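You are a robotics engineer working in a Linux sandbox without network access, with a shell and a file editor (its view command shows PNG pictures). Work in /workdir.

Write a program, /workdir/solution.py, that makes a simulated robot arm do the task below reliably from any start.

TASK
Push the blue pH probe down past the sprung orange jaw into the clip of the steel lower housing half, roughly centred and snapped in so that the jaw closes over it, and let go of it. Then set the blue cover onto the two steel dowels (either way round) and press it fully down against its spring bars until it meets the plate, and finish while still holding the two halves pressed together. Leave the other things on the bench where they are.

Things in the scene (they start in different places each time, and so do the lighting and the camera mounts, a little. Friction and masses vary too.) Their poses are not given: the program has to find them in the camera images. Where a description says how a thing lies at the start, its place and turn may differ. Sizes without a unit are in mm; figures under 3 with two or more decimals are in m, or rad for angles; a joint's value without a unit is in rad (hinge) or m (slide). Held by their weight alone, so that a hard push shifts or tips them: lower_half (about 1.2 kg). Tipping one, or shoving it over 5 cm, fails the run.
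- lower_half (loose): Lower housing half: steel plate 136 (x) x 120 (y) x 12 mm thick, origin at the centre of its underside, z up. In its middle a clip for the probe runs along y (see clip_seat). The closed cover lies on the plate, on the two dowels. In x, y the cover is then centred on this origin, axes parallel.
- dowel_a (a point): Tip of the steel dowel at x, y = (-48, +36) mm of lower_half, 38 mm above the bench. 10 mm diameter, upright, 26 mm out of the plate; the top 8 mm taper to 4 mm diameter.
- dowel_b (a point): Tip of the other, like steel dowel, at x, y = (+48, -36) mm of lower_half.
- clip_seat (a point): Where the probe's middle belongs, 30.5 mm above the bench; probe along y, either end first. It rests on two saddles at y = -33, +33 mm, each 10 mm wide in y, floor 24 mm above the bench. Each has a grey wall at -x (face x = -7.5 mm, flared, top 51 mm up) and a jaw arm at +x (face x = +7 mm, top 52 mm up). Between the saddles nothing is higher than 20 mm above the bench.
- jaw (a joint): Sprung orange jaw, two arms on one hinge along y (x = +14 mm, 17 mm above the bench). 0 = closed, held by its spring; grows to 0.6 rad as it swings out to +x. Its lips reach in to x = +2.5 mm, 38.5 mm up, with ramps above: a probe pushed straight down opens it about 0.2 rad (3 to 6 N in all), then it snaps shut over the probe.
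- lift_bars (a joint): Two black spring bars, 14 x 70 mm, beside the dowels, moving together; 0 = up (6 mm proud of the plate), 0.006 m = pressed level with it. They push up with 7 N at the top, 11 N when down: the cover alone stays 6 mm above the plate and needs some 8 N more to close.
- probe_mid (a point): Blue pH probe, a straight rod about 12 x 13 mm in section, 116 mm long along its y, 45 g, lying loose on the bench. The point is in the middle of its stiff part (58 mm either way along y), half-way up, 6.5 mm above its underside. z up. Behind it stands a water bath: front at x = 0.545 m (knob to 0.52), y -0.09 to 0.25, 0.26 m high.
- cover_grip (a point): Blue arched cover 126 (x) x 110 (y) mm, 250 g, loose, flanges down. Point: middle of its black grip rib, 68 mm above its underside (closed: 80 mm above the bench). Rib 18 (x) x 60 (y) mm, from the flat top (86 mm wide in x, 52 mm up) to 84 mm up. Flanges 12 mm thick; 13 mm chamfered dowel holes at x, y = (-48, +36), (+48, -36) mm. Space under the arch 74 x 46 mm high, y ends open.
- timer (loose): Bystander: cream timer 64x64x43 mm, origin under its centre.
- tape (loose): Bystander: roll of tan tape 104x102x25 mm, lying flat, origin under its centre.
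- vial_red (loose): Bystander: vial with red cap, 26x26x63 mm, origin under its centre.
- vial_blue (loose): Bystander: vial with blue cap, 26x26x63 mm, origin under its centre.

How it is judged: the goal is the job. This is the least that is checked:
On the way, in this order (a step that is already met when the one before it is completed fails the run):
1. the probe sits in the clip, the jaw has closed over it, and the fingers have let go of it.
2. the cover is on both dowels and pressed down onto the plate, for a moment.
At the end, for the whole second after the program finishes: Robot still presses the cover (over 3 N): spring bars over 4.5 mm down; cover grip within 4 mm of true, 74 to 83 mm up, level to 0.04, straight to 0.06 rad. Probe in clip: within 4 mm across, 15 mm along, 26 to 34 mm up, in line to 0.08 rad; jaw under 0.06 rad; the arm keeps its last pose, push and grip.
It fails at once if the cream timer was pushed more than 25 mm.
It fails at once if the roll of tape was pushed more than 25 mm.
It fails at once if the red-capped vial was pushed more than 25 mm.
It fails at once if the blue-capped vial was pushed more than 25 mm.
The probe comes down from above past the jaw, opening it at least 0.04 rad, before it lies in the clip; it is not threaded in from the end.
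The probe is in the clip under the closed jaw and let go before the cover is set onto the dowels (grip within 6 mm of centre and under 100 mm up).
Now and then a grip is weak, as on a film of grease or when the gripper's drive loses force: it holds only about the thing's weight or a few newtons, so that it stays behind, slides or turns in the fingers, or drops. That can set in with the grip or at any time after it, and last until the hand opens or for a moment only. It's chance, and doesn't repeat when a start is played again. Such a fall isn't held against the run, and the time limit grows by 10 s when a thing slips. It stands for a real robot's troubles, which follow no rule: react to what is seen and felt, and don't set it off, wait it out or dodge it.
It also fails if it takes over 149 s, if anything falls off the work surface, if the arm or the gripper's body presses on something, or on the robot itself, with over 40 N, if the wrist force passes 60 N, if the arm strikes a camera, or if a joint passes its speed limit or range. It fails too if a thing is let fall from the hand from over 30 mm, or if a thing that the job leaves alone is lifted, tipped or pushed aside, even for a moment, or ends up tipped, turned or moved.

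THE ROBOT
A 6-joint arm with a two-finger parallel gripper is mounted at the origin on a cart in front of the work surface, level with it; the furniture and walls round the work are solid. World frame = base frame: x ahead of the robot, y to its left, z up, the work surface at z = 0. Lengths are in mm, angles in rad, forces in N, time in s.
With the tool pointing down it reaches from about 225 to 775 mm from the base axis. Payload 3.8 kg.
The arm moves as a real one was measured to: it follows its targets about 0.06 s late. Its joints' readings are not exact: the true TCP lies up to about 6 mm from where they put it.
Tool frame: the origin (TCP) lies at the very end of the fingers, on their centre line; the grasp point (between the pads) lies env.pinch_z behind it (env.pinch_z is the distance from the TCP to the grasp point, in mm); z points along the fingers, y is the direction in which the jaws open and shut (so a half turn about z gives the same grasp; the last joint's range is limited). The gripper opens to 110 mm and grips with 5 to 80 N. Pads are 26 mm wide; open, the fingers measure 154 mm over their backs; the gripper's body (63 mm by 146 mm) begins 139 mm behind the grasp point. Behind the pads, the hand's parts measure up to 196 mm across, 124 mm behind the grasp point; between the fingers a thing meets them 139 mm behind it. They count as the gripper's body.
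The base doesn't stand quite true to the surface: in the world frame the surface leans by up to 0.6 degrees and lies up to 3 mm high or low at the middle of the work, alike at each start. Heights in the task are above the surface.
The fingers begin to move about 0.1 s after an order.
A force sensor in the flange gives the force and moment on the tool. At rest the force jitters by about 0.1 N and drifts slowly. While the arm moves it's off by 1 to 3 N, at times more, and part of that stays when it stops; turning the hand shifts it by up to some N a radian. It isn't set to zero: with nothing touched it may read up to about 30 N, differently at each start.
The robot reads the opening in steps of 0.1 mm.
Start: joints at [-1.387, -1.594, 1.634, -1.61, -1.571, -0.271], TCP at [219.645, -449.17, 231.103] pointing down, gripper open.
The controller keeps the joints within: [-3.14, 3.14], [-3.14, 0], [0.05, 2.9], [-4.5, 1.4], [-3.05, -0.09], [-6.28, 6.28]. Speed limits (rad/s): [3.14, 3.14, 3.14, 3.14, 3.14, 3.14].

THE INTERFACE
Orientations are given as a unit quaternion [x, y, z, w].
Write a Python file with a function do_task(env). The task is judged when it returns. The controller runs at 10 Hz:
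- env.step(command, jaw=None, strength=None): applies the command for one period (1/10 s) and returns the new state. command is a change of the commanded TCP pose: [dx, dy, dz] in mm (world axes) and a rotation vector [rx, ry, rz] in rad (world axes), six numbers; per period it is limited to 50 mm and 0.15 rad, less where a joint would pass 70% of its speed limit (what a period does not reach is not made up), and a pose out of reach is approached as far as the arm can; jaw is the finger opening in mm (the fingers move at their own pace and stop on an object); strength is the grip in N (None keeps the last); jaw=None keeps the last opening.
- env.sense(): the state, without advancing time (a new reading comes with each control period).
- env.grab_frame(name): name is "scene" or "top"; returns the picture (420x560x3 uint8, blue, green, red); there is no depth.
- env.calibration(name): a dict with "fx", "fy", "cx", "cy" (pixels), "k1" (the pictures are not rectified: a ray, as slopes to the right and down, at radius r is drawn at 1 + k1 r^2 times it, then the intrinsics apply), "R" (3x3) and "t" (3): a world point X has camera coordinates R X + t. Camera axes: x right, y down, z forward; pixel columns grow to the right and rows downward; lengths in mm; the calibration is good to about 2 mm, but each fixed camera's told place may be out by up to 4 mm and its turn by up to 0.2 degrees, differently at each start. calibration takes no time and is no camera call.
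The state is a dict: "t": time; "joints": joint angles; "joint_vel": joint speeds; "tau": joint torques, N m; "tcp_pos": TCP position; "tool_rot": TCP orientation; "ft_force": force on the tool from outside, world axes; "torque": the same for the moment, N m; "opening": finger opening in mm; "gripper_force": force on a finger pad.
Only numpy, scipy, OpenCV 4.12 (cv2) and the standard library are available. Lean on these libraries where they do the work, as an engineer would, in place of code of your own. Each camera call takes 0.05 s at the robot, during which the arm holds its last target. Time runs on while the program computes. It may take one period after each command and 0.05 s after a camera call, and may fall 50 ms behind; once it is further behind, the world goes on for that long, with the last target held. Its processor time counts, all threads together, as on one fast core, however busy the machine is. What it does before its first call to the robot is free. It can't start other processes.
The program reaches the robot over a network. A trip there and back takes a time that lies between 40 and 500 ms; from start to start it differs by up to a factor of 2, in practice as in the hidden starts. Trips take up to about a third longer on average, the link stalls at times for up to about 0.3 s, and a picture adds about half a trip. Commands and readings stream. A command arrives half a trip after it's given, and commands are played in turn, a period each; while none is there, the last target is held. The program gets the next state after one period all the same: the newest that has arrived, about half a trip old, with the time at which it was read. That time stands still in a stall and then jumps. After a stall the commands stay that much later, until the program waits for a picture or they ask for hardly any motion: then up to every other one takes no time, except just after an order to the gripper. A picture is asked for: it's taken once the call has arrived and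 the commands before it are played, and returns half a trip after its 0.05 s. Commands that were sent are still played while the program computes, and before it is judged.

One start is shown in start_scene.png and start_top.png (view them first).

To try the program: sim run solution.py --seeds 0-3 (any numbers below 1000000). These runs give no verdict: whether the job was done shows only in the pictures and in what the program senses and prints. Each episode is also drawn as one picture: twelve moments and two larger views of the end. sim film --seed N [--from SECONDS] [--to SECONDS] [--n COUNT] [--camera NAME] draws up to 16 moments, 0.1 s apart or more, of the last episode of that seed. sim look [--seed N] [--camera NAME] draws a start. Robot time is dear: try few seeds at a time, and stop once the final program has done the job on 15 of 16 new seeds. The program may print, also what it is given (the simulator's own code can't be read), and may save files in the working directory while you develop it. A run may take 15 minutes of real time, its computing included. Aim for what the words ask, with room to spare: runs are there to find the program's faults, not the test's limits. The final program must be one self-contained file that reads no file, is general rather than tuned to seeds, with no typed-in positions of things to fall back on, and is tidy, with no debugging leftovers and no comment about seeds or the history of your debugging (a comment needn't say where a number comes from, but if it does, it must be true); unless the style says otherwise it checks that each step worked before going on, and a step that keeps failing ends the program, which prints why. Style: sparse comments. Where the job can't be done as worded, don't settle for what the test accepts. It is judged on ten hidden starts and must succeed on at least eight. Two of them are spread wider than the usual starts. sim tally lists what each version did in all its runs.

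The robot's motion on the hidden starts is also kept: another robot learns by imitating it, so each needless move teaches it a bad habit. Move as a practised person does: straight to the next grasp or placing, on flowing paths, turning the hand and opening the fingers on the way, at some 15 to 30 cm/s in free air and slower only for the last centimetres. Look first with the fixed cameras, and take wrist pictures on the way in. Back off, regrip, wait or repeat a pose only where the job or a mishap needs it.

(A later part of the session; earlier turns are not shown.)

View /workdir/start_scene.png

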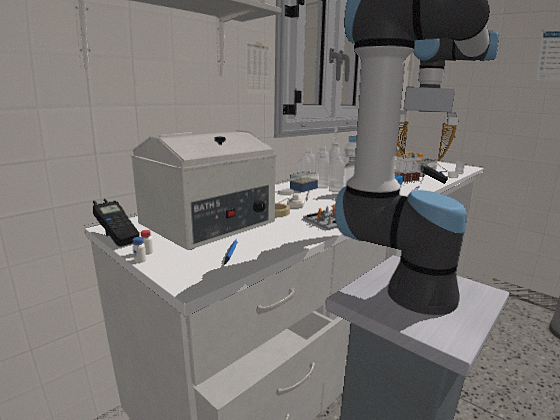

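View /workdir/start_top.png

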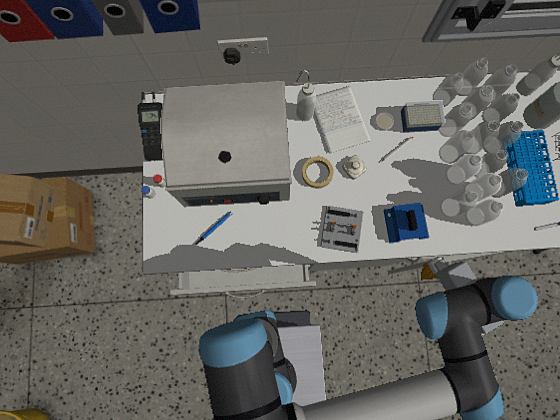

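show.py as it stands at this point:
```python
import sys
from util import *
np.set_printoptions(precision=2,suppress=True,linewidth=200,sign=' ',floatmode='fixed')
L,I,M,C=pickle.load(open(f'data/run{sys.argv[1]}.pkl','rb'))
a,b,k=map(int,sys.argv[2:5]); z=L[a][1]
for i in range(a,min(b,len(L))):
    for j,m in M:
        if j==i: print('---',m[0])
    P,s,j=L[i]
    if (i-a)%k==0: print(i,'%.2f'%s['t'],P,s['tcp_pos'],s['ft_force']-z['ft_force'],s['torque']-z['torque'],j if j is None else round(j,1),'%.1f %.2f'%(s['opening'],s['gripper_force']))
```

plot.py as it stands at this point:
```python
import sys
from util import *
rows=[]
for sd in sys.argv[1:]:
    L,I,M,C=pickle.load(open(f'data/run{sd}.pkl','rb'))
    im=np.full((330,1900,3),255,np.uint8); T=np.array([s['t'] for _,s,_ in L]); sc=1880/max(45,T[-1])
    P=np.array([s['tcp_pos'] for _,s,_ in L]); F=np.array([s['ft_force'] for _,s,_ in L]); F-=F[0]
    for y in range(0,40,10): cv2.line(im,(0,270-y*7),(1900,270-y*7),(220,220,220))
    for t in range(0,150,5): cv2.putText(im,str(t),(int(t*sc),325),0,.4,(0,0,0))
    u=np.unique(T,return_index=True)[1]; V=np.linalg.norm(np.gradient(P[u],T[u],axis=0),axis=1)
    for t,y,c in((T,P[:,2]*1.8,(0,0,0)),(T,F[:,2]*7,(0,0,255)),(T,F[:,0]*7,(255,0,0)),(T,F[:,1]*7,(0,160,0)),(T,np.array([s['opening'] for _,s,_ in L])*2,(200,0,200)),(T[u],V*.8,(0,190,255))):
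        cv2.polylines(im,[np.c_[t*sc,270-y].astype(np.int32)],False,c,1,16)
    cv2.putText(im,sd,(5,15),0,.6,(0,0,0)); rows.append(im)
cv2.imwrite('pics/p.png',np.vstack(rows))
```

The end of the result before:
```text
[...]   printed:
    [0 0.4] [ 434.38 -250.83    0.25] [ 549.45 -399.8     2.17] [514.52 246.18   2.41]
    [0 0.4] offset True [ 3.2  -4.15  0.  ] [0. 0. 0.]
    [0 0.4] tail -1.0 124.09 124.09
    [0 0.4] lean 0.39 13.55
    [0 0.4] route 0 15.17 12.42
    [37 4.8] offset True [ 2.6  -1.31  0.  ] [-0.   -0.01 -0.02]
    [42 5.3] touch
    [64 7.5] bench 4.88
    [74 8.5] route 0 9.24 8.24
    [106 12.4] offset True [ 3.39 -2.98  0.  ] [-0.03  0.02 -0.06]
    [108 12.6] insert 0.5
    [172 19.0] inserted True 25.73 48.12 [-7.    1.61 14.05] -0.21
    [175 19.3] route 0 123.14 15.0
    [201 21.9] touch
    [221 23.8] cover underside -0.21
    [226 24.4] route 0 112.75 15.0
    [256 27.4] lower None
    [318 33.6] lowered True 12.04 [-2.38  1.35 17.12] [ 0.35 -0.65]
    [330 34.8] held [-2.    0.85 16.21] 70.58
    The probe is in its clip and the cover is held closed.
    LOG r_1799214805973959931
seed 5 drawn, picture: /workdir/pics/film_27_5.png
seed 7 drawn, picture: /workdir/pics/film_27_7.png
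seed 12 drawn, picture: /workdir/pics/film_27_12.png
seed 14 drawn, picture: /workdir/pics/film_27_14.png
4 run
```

```bash
cd /workdir; python3 show.py 5 62 96 1; python3 show.py 5 162 184 1; python3 show.py 7 72 94 1;  python3 plot.py 5 7 12 14; sim film --seed 5 --from 8 --to 11 --n 12 --camera scene
```

View /workdir/pics/p.png

```text
62 7.64 [ 522.22  229.88   10.36] [ 522.22  229.89   12.16] [ 0.00  0.00  0.00] [ 0.00  0.00  0.00] None 28.0 0.00
63 7.74 [ 522.22  229.88   10.01] [ 522.22  229.89   11.83] [-0.48  0.04 -0.03] [-0.00  0.01 -0.00] None 28.0 0.00
64 7.80 [ 522.22  229.88    9.67] [ 522.21  229.89   11.64] [-0.51 -0.02  0.38] [-0.01  0.01 -0.01] None 28.0 0.01
65 7.90 [ 522.22  229.88    9.38] [ 522.25  229.89   11.36] [-0.56  0.04  1.25] [-0.03 -0.01 -0.02] None 28.0 0.53
66 7.97 [ 522.22  229.88   11.88] [ 522.30  229.90   11.22] [-0.96 -0.39  2.60] [-0.07  0.03 -0.03] None 28.0 1.14
--- bench
67 8.07 [ 522.22  229.88   11.35] [ 522.37  229.91   11.08] [-1.95 -0.48  4.33] [-0.13  0.10 -0.05] 25.0 28.0 1.95
68 8.23 [ 522.22  229.88   10.82] [ 522.52  229.94   10.76] [-4.43 -0.93  8.29] [-0.29  0.30 -0.13] 22.0 28.0 4.14
69 8.32 [ 522.22  229.88   10.29] [ 522.60  229.96   10.62] [-5.53 -1.11 10.85] [-0.39  0.44 -0.16] 19.0 28.0 5.34
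70 8.42 [ 522.22  229.88    9.76] [ 522.69  229.98   10.47] [-7.50 -1.19 13.82] [-0.52  0.61 -0.21] 16.0 28.0 6.76
71 8.53 [ 522.22  229.88    9.23] [ 522.57  229.96   10.86] [-4.16 -0.77  7.06] [-0.29  0.39 -0.12] 13.0 28.0 3.52
72 8.66 [ 522.22  229.88    9.23] [ 522.35  229.94   11.80] [-0.46  0.13  0.02] [ 0.01 -0.01 -0.00] 0 27.6 0.00
73 8.76 [ 522.22  229.88    9.23] [ 522.23  229.90   11.13] [ 0.08 -0.30  0.20] [ 0.01  0.00 -0.00] 0 24.8 0.00
74 8.85 [ 522.22  229.88    9.23] [ 522.22  229.89   10.61] [-0.10 -0.56  0.44] [-0.01  0.01 -0.00] 0 22.5 0.00
75 8.94 [ 522.22  229.88    9.23] [ 522.21  229.89   10.11] [-0.37 -0.22  0.24] [-0.01 -0.00 -0.00] 0 19.6 0.00
76 9.02 [ 522.22  229.88    9.23] [ 522.28  229.89    9.78] [-0.01 -0.27  1.17] [-0.03 -0.26 -0.00] 0 16.8 0.41
--- route
77 9.14 [ 521.13  229.94   11.66] [ 522.69  229.89    9.75] [ 1.11 -0.52  3.89] [-0.10 -0.87 -0.02] None 13.6 2.73
78 9.24 [ 517.94  230.10   18.83] [ 522.74  229.89    9.82] [ 0.72 -0.28  4.40] [-0.15 -0.80 -0.01] None 11.7 18.64
79 9.28 [ 512.59  230.37   30.80] [ 522.74  229.89    9.83] [ 0.84 -0.36  3.91] [-0.14 -0.80 -0.01] None 11.7 18.63
80 9.47 [ 506.04  230.53   45.47] [ 522.74  229.90    9.82] [ 0.92  0.10  4.08] [-0.14 -0.78 -0.00] None 11.7 18.64
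81 9.57 [ 500.21  229.00   58.29] [ 522.74  229.90    9.83] [ 0.83 -0.09  4.18] [-0.14 -0.80 -0.01] None 11.7 18.64
82 9.64 [ 494.89  225.12   69.60] [ 522.00  229.88   10.33] [ 0.06 -0.16 -0.21] [ 0.01  0.06 -0.00] None 11.5 18.32
83 9.74 [ 490.55  219.28   78.44] [ 519.79  229.90   13.94] [ 0.72 -0.51 -1.09] [ 0.01  0.04  0.00] None 11.5 18.31
84 9.85 [ 486.71  210.75   85.77] [ 515.48  230.12   23.69] [ 0.04 -0.46 -0.12] [-0.00  0.01 -0.00] None 3.1 0.00
85 9.96 [ 484.10  201.71   90.30] [ 509.20  230.41   38.12] [-0.41  0.31 -0.71] [ 0.02 -0.02 -0.00] None 0.4 0.00
86 10.06 [ 482.85  195.73   92.22] [ 503.16  229.80   52.08] [ 0.22 -0.58  0.14] [ 0.02 -0.03  0.02] None 0.4 0.00
87 10.13 [ 482.28  192.48   93.00] [ 498.95  227.97   61.34] [ 0.39  0.81  0.33] [ 0.07 -0.03  0.01] None 0.4 0.00
88 10.23 [ 482.28  192.48   93.00] [ 493.91  223.63   72.03] [ 0.47  0.06 -0.14] [ 0.06 -0.05  0.02] 26 0.4 0.00
89 10.30 [ 482.28  192.48   93.00] [ 490.98  219.59   77.87] [-0.29  0.65 -0.66] [ 0.11 -0.03  0.05] 26 0.4 0.00
--- route
90 10.40 [ 481.23  192.53   95.37] [ 487.14  211.41   85.17] [-0.91  0.32  0.45] [ 0.05 -0.02  0.01] None 0.4 0.00
91 10.44 [ 477.83  192.73  102.24] [ 485.94  207.69   87.46] [-0.64  0.98  0.42] [ 0.05 -0.02 -0.00] None 0.4 0.00
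92 10.54 [ 471.29  193.22  112.18] [ 483.85  199.74   91.16] [ 0.01 -0.02  0.36] [-0.01 -0.03 -0.02] None 0.4 0.00
93 10.75 [ 463.25  193.92  120.88] [ 482.36  192.45   93.11] [ 0.03 -0.24  0.37] [-0.02 -0.04 -0.00] None 0.4 0.00
94 10.85 [ 452.60  194.96  128.92] [ 482.30  192.43   93.05] [ 0.19  0.18  0.38] [ 0.01 -0.02 -0.00] None 20.1 0.00
95 10.89 [ 441.48  196.13  134.61] [ 482.28  192.44   93.04] [ 0.08  0.01  0.06] [ 0.03 -0.06  0.01] None 23.7 0.00
162 19.18 [ 508.29  231.17    8.69] [ 508.57  231.23    8.43] [ 0.00  0.00  0.00] [ 0.00  0.00  0.00] 19.0 28.0 2.50
163 19.28 [ 508.29  231.17    8.31] [ 508.63  231.24    8.17] [-0.10 -0.11  1.08] [-0.02  0.03 -0.00] 16.0 28.0 3.08
164 19.44 [ 508.29  231.17    7.92] [ 508.46  231.20    9.13] [ 1.00 -0.46 -3.25] [ 0.04  0.04  0.03] 13.0 28.0 0.97
165 19.54 [ 508.29  231.17    7.92] [ 508.40  231.21    9.76] [ 1.87 -0.39 -5.17] [ 0.09 -0.02  0.05] 0 27.2 0.06
166 19.64 [ 508.29  231.17    7.92] [ 508.29  231.18    9.27] [ 1.75 -0.21 -4.96] [ 0.11  0.01  0.05] 0 24.4 0.11
167 19.72 [ 508.29  231.17    7.92] [ 508.28  231.18    8.96] [ 1.87 -0.29 -4.90] [ 0.10  0.02  0.05] 0 22.5 0.14
168 19.82 [ 508.29  231.17    7.92] [ 508.28  231.18    8.56] [ 2.10 -0.35 -4.78] [ 0.10 -0.01  0.05] 0 19.6 0.09
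169 19.94 [ 508.29  231.17    7.92] [ 508.38  231.17    8.17] [ 2.59 -0.57 -4.35] [ 0.08 -0.26  0.05] 0 15.5 0.28
--- route
170 20.05 [ 507.47  231.22   10.56] [ 508.39  231.18    8.04] [ 0.56 -0.43 -1.85] [ 0.02  0.01  0.04] None 10.4 20.05
171 20.15 [ 505.05  231.38   18.39] [ 508.41  231.18    8.08] [ 1.44 -0.55 -3.37] [ 0.05 -0.08  0.04] None 9.9 19.17
172 20.19 [ 501.02  231.64   31.45] [ 508.41  231.18    8.08] [ 1.48 -0.35 -3.48] [ 0.05 -0.07  0.05] None 9.9 19.17
173 20.29 [ 496.20  231.51   46.97] [ 508.41  231.18    8.08] [ 1.33 -0.34 -3.69] [ 0.05 -0.08  0.05] None 9.9 19.17
174 20.44 [ 491.81  229.14   60.70] [ 508.41  231.18    8.08] [ 1.58 -0.27 -3.66] [ 0.05 -0.09  0.05] None 9.9 19.17
175 20.54 [ 488.08  224.46   71.87] [ 507.68  231.20    9.38] [ 2.25 -0.29 -5.69] [ 0.10 -0.02  0.05] None 9.9 18.97
176 20.64 [ 484.76  217.08   81.20] [ 505.83  231.24   14.94] [ 1.84 -0.71 -6.79] [ 0.11 -0.02  0.05] None 9.9 18.97
177 20.73 [ 481.77  205.92   88.72] [ 502.79  231.43   24.74] [ 1.80 -0.86 -6.99] [ 0.12 -0.01  0.05] None 9.9 18.97
178 20.85 [ 479.73  193.35   92.96] [ 497.71  231.52   41.77] [ 2.26  0.16 -5.66] [ 0.15  0.00  0.06] None 9.9 18.97
179 20.95 [ 478.24  178.07   94.88] [ 493.30  229.93   56.30] [ 2.10 -0.20 -5.40] [ 0.17  0.01  0.06] None 9.9 18.97
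180 21.05 [ 477.13  159.73   95.00] [ 489.37  226.07   68.32] [ 0.64 -1.16 -4.75] [-0.05  0.13 -0.00] None 9.9 18.97
181 21.15 [ 475.74  135.95   95.00] [ 486.35  220.68   76.77] [ 2.35 -0.52 -5.64] [ 0.16 -0.01  0.05] None 9.9 18.97
182 21.25 [ 474.13  108.24   95.00] [ 483.27  211.42   85.09] [ 2.47  0.41 -4.76] [ 0.15 -0.01  0.05] None 9.9 18.97
183 21.30 [ 472.50   80.36   95.00] [ 481.88  205.71   88.48] [ 2.34  0.84 -4.93] [ 0.20 -0.01  0.06] None 9.9 18.97
72 8.95 [ 518.92  243.60   10.89] [ 519.29  243.64   11.37] [ 0.00  0.00  0.00] [ 0.00  0.00  0.00] 19.0 28.0 5.71
73 9.05 [ 518.92  243.60   10.33] [ 519.35  243.65   11.23] [-1.06  0.32  2.34] [-0.22  0.16 -0.12] 16.0 28.0 6.93
74 9.13 [ 518.92  243.60    9.76] [ 519.40  243.66   11.13] [-2.72  0.17  4.62] [-0.42  0.34 -0.23] 13.0 28.0 8.02
75 9.23 [ 518.92  243.60    9.76] [ 519.30  243.65   11.47] [ 0.13  0.49 -2.08] [ 0.08  0.12 -0.00] 0 28.0 4.97
76 9.38 [ 518.92  243.60    9.76] [ 519.03  243.68   12.45] [  5.24   1.02 -11.51] [ 1.02 -0.51  0.47] 0 27.2 0.00
77 9.46 [ 518.92  243.60    9.76] [ 518.94  243.62   11.85] [  5.48   0.77 -11.87] [ 1.03 -0.51  0.48] 0 25.4 0.01
78 9.55 [ 518.92  243.60    9.76] [ 518.92  243.61   11.28] [  5.48   1.17 -11.38] [ 1.04 -0.50  0.48] 0 22.5 0.00
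79 9.65 [ 518.92  243.60    9.76] [ 518.92  243.61   10.70] [  5.25   0.99 -11.30] [ 1.04 -0.51  0.48] 0 19.6 0.00
--- route
80 9.78 [ 517.97  244.23   12.12] [ 519.02  243.57   10.05] [ 5.86  0.90 -9.95] [ 0.76 -0.87  0.47] None 15.0 0.68
81 9.88 [ 515.12  246.10   19.18] [ 519.25  243.49   10.14] [ 5.46 -0.09 -7.42] [ 0.43 -0.89  0.38] None 12.0 18.63
82 9.98 [ 510.38  249.22   30.94] [ 519.25  243.52   10.17] [ 5.71 -0.02 -8.20] [ 0.49 -0.91  0.40] None 12.0 18.63
83 10.07 [ 504.71  252.84   44.89] [ 519.25  243.52   10.18] [ 5.55  0.00 -7.94] [ 0.50 -0.91  0.40] None 12.0 18.62
84 10.17 [ 499.23  254.66   57.25] [ 519.25  243.52   10.17] [ 5.85 -0.24 -8.14] [ 0.49 -0.91  0.40] None 12.0 18.62
85 10.25 [ 493.77  254.16   67.96] [ 519.25  243.52   10.18] [ 5.51  0.23 -8.11] [ 0.49 -0.92  0.41] None 12.0 18.62
86 10.35 [ 488.33  251.27   76.99] [ 519.04  243.64   10.38] [  6.02   0.90 -10.18] [ 0.81 -0.86  0.51] None 11.8 18.46
87 10.47 [ 482.46  245.34   84.77] [ 516.95  244.62   13.83] [  5.76   0.76 -13.64] [ 1.08 -0.42  0.47] None 11.4 18.36
88 10.57 [ 476.75  236.61   90.33] [ 513.61  246.80   22.02] [  5.65   0.55 -12.66] [ 1.07 -0.43  0.47] None 11.4 18.36
89 10.68 [ 471.58  226.07   93.54] [ 508.77  250.11   34.37] [  5.38   1.16 -12.27] [ 1.08 -0.45  0.48] None 11.4 18.36
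90 10.78 [ 466.34  212.69   94.95] [ 503.33  253.32   48.03] [  5.48   0.95 -11.98] [ 1.09 -0.48  0.49] None 11.4 18.36
91 10.82 [ 460.15  194.56   95.00] [ 501.03  254.13   53.26] [  5.06   1.96 -12.24] [ 1.12 -0.44  0.51] None 11.4 18.36
92 10.92 [ 453.49  174.15   95.00] [ 495.55  254.41   64.55] [  6.05   1.83 -12.70] [ 1.12 -0.46  0.50] None 11.4 18.36
93 11.07 [ 447.91  154.47   95.00] [ 487.26  250.13   78.33] [  5.97   2.15 -12.41] [ 1.14 -0.48  0.52] None 11.4 18.36
picture: /workdir/pics/part_0_5.png
```

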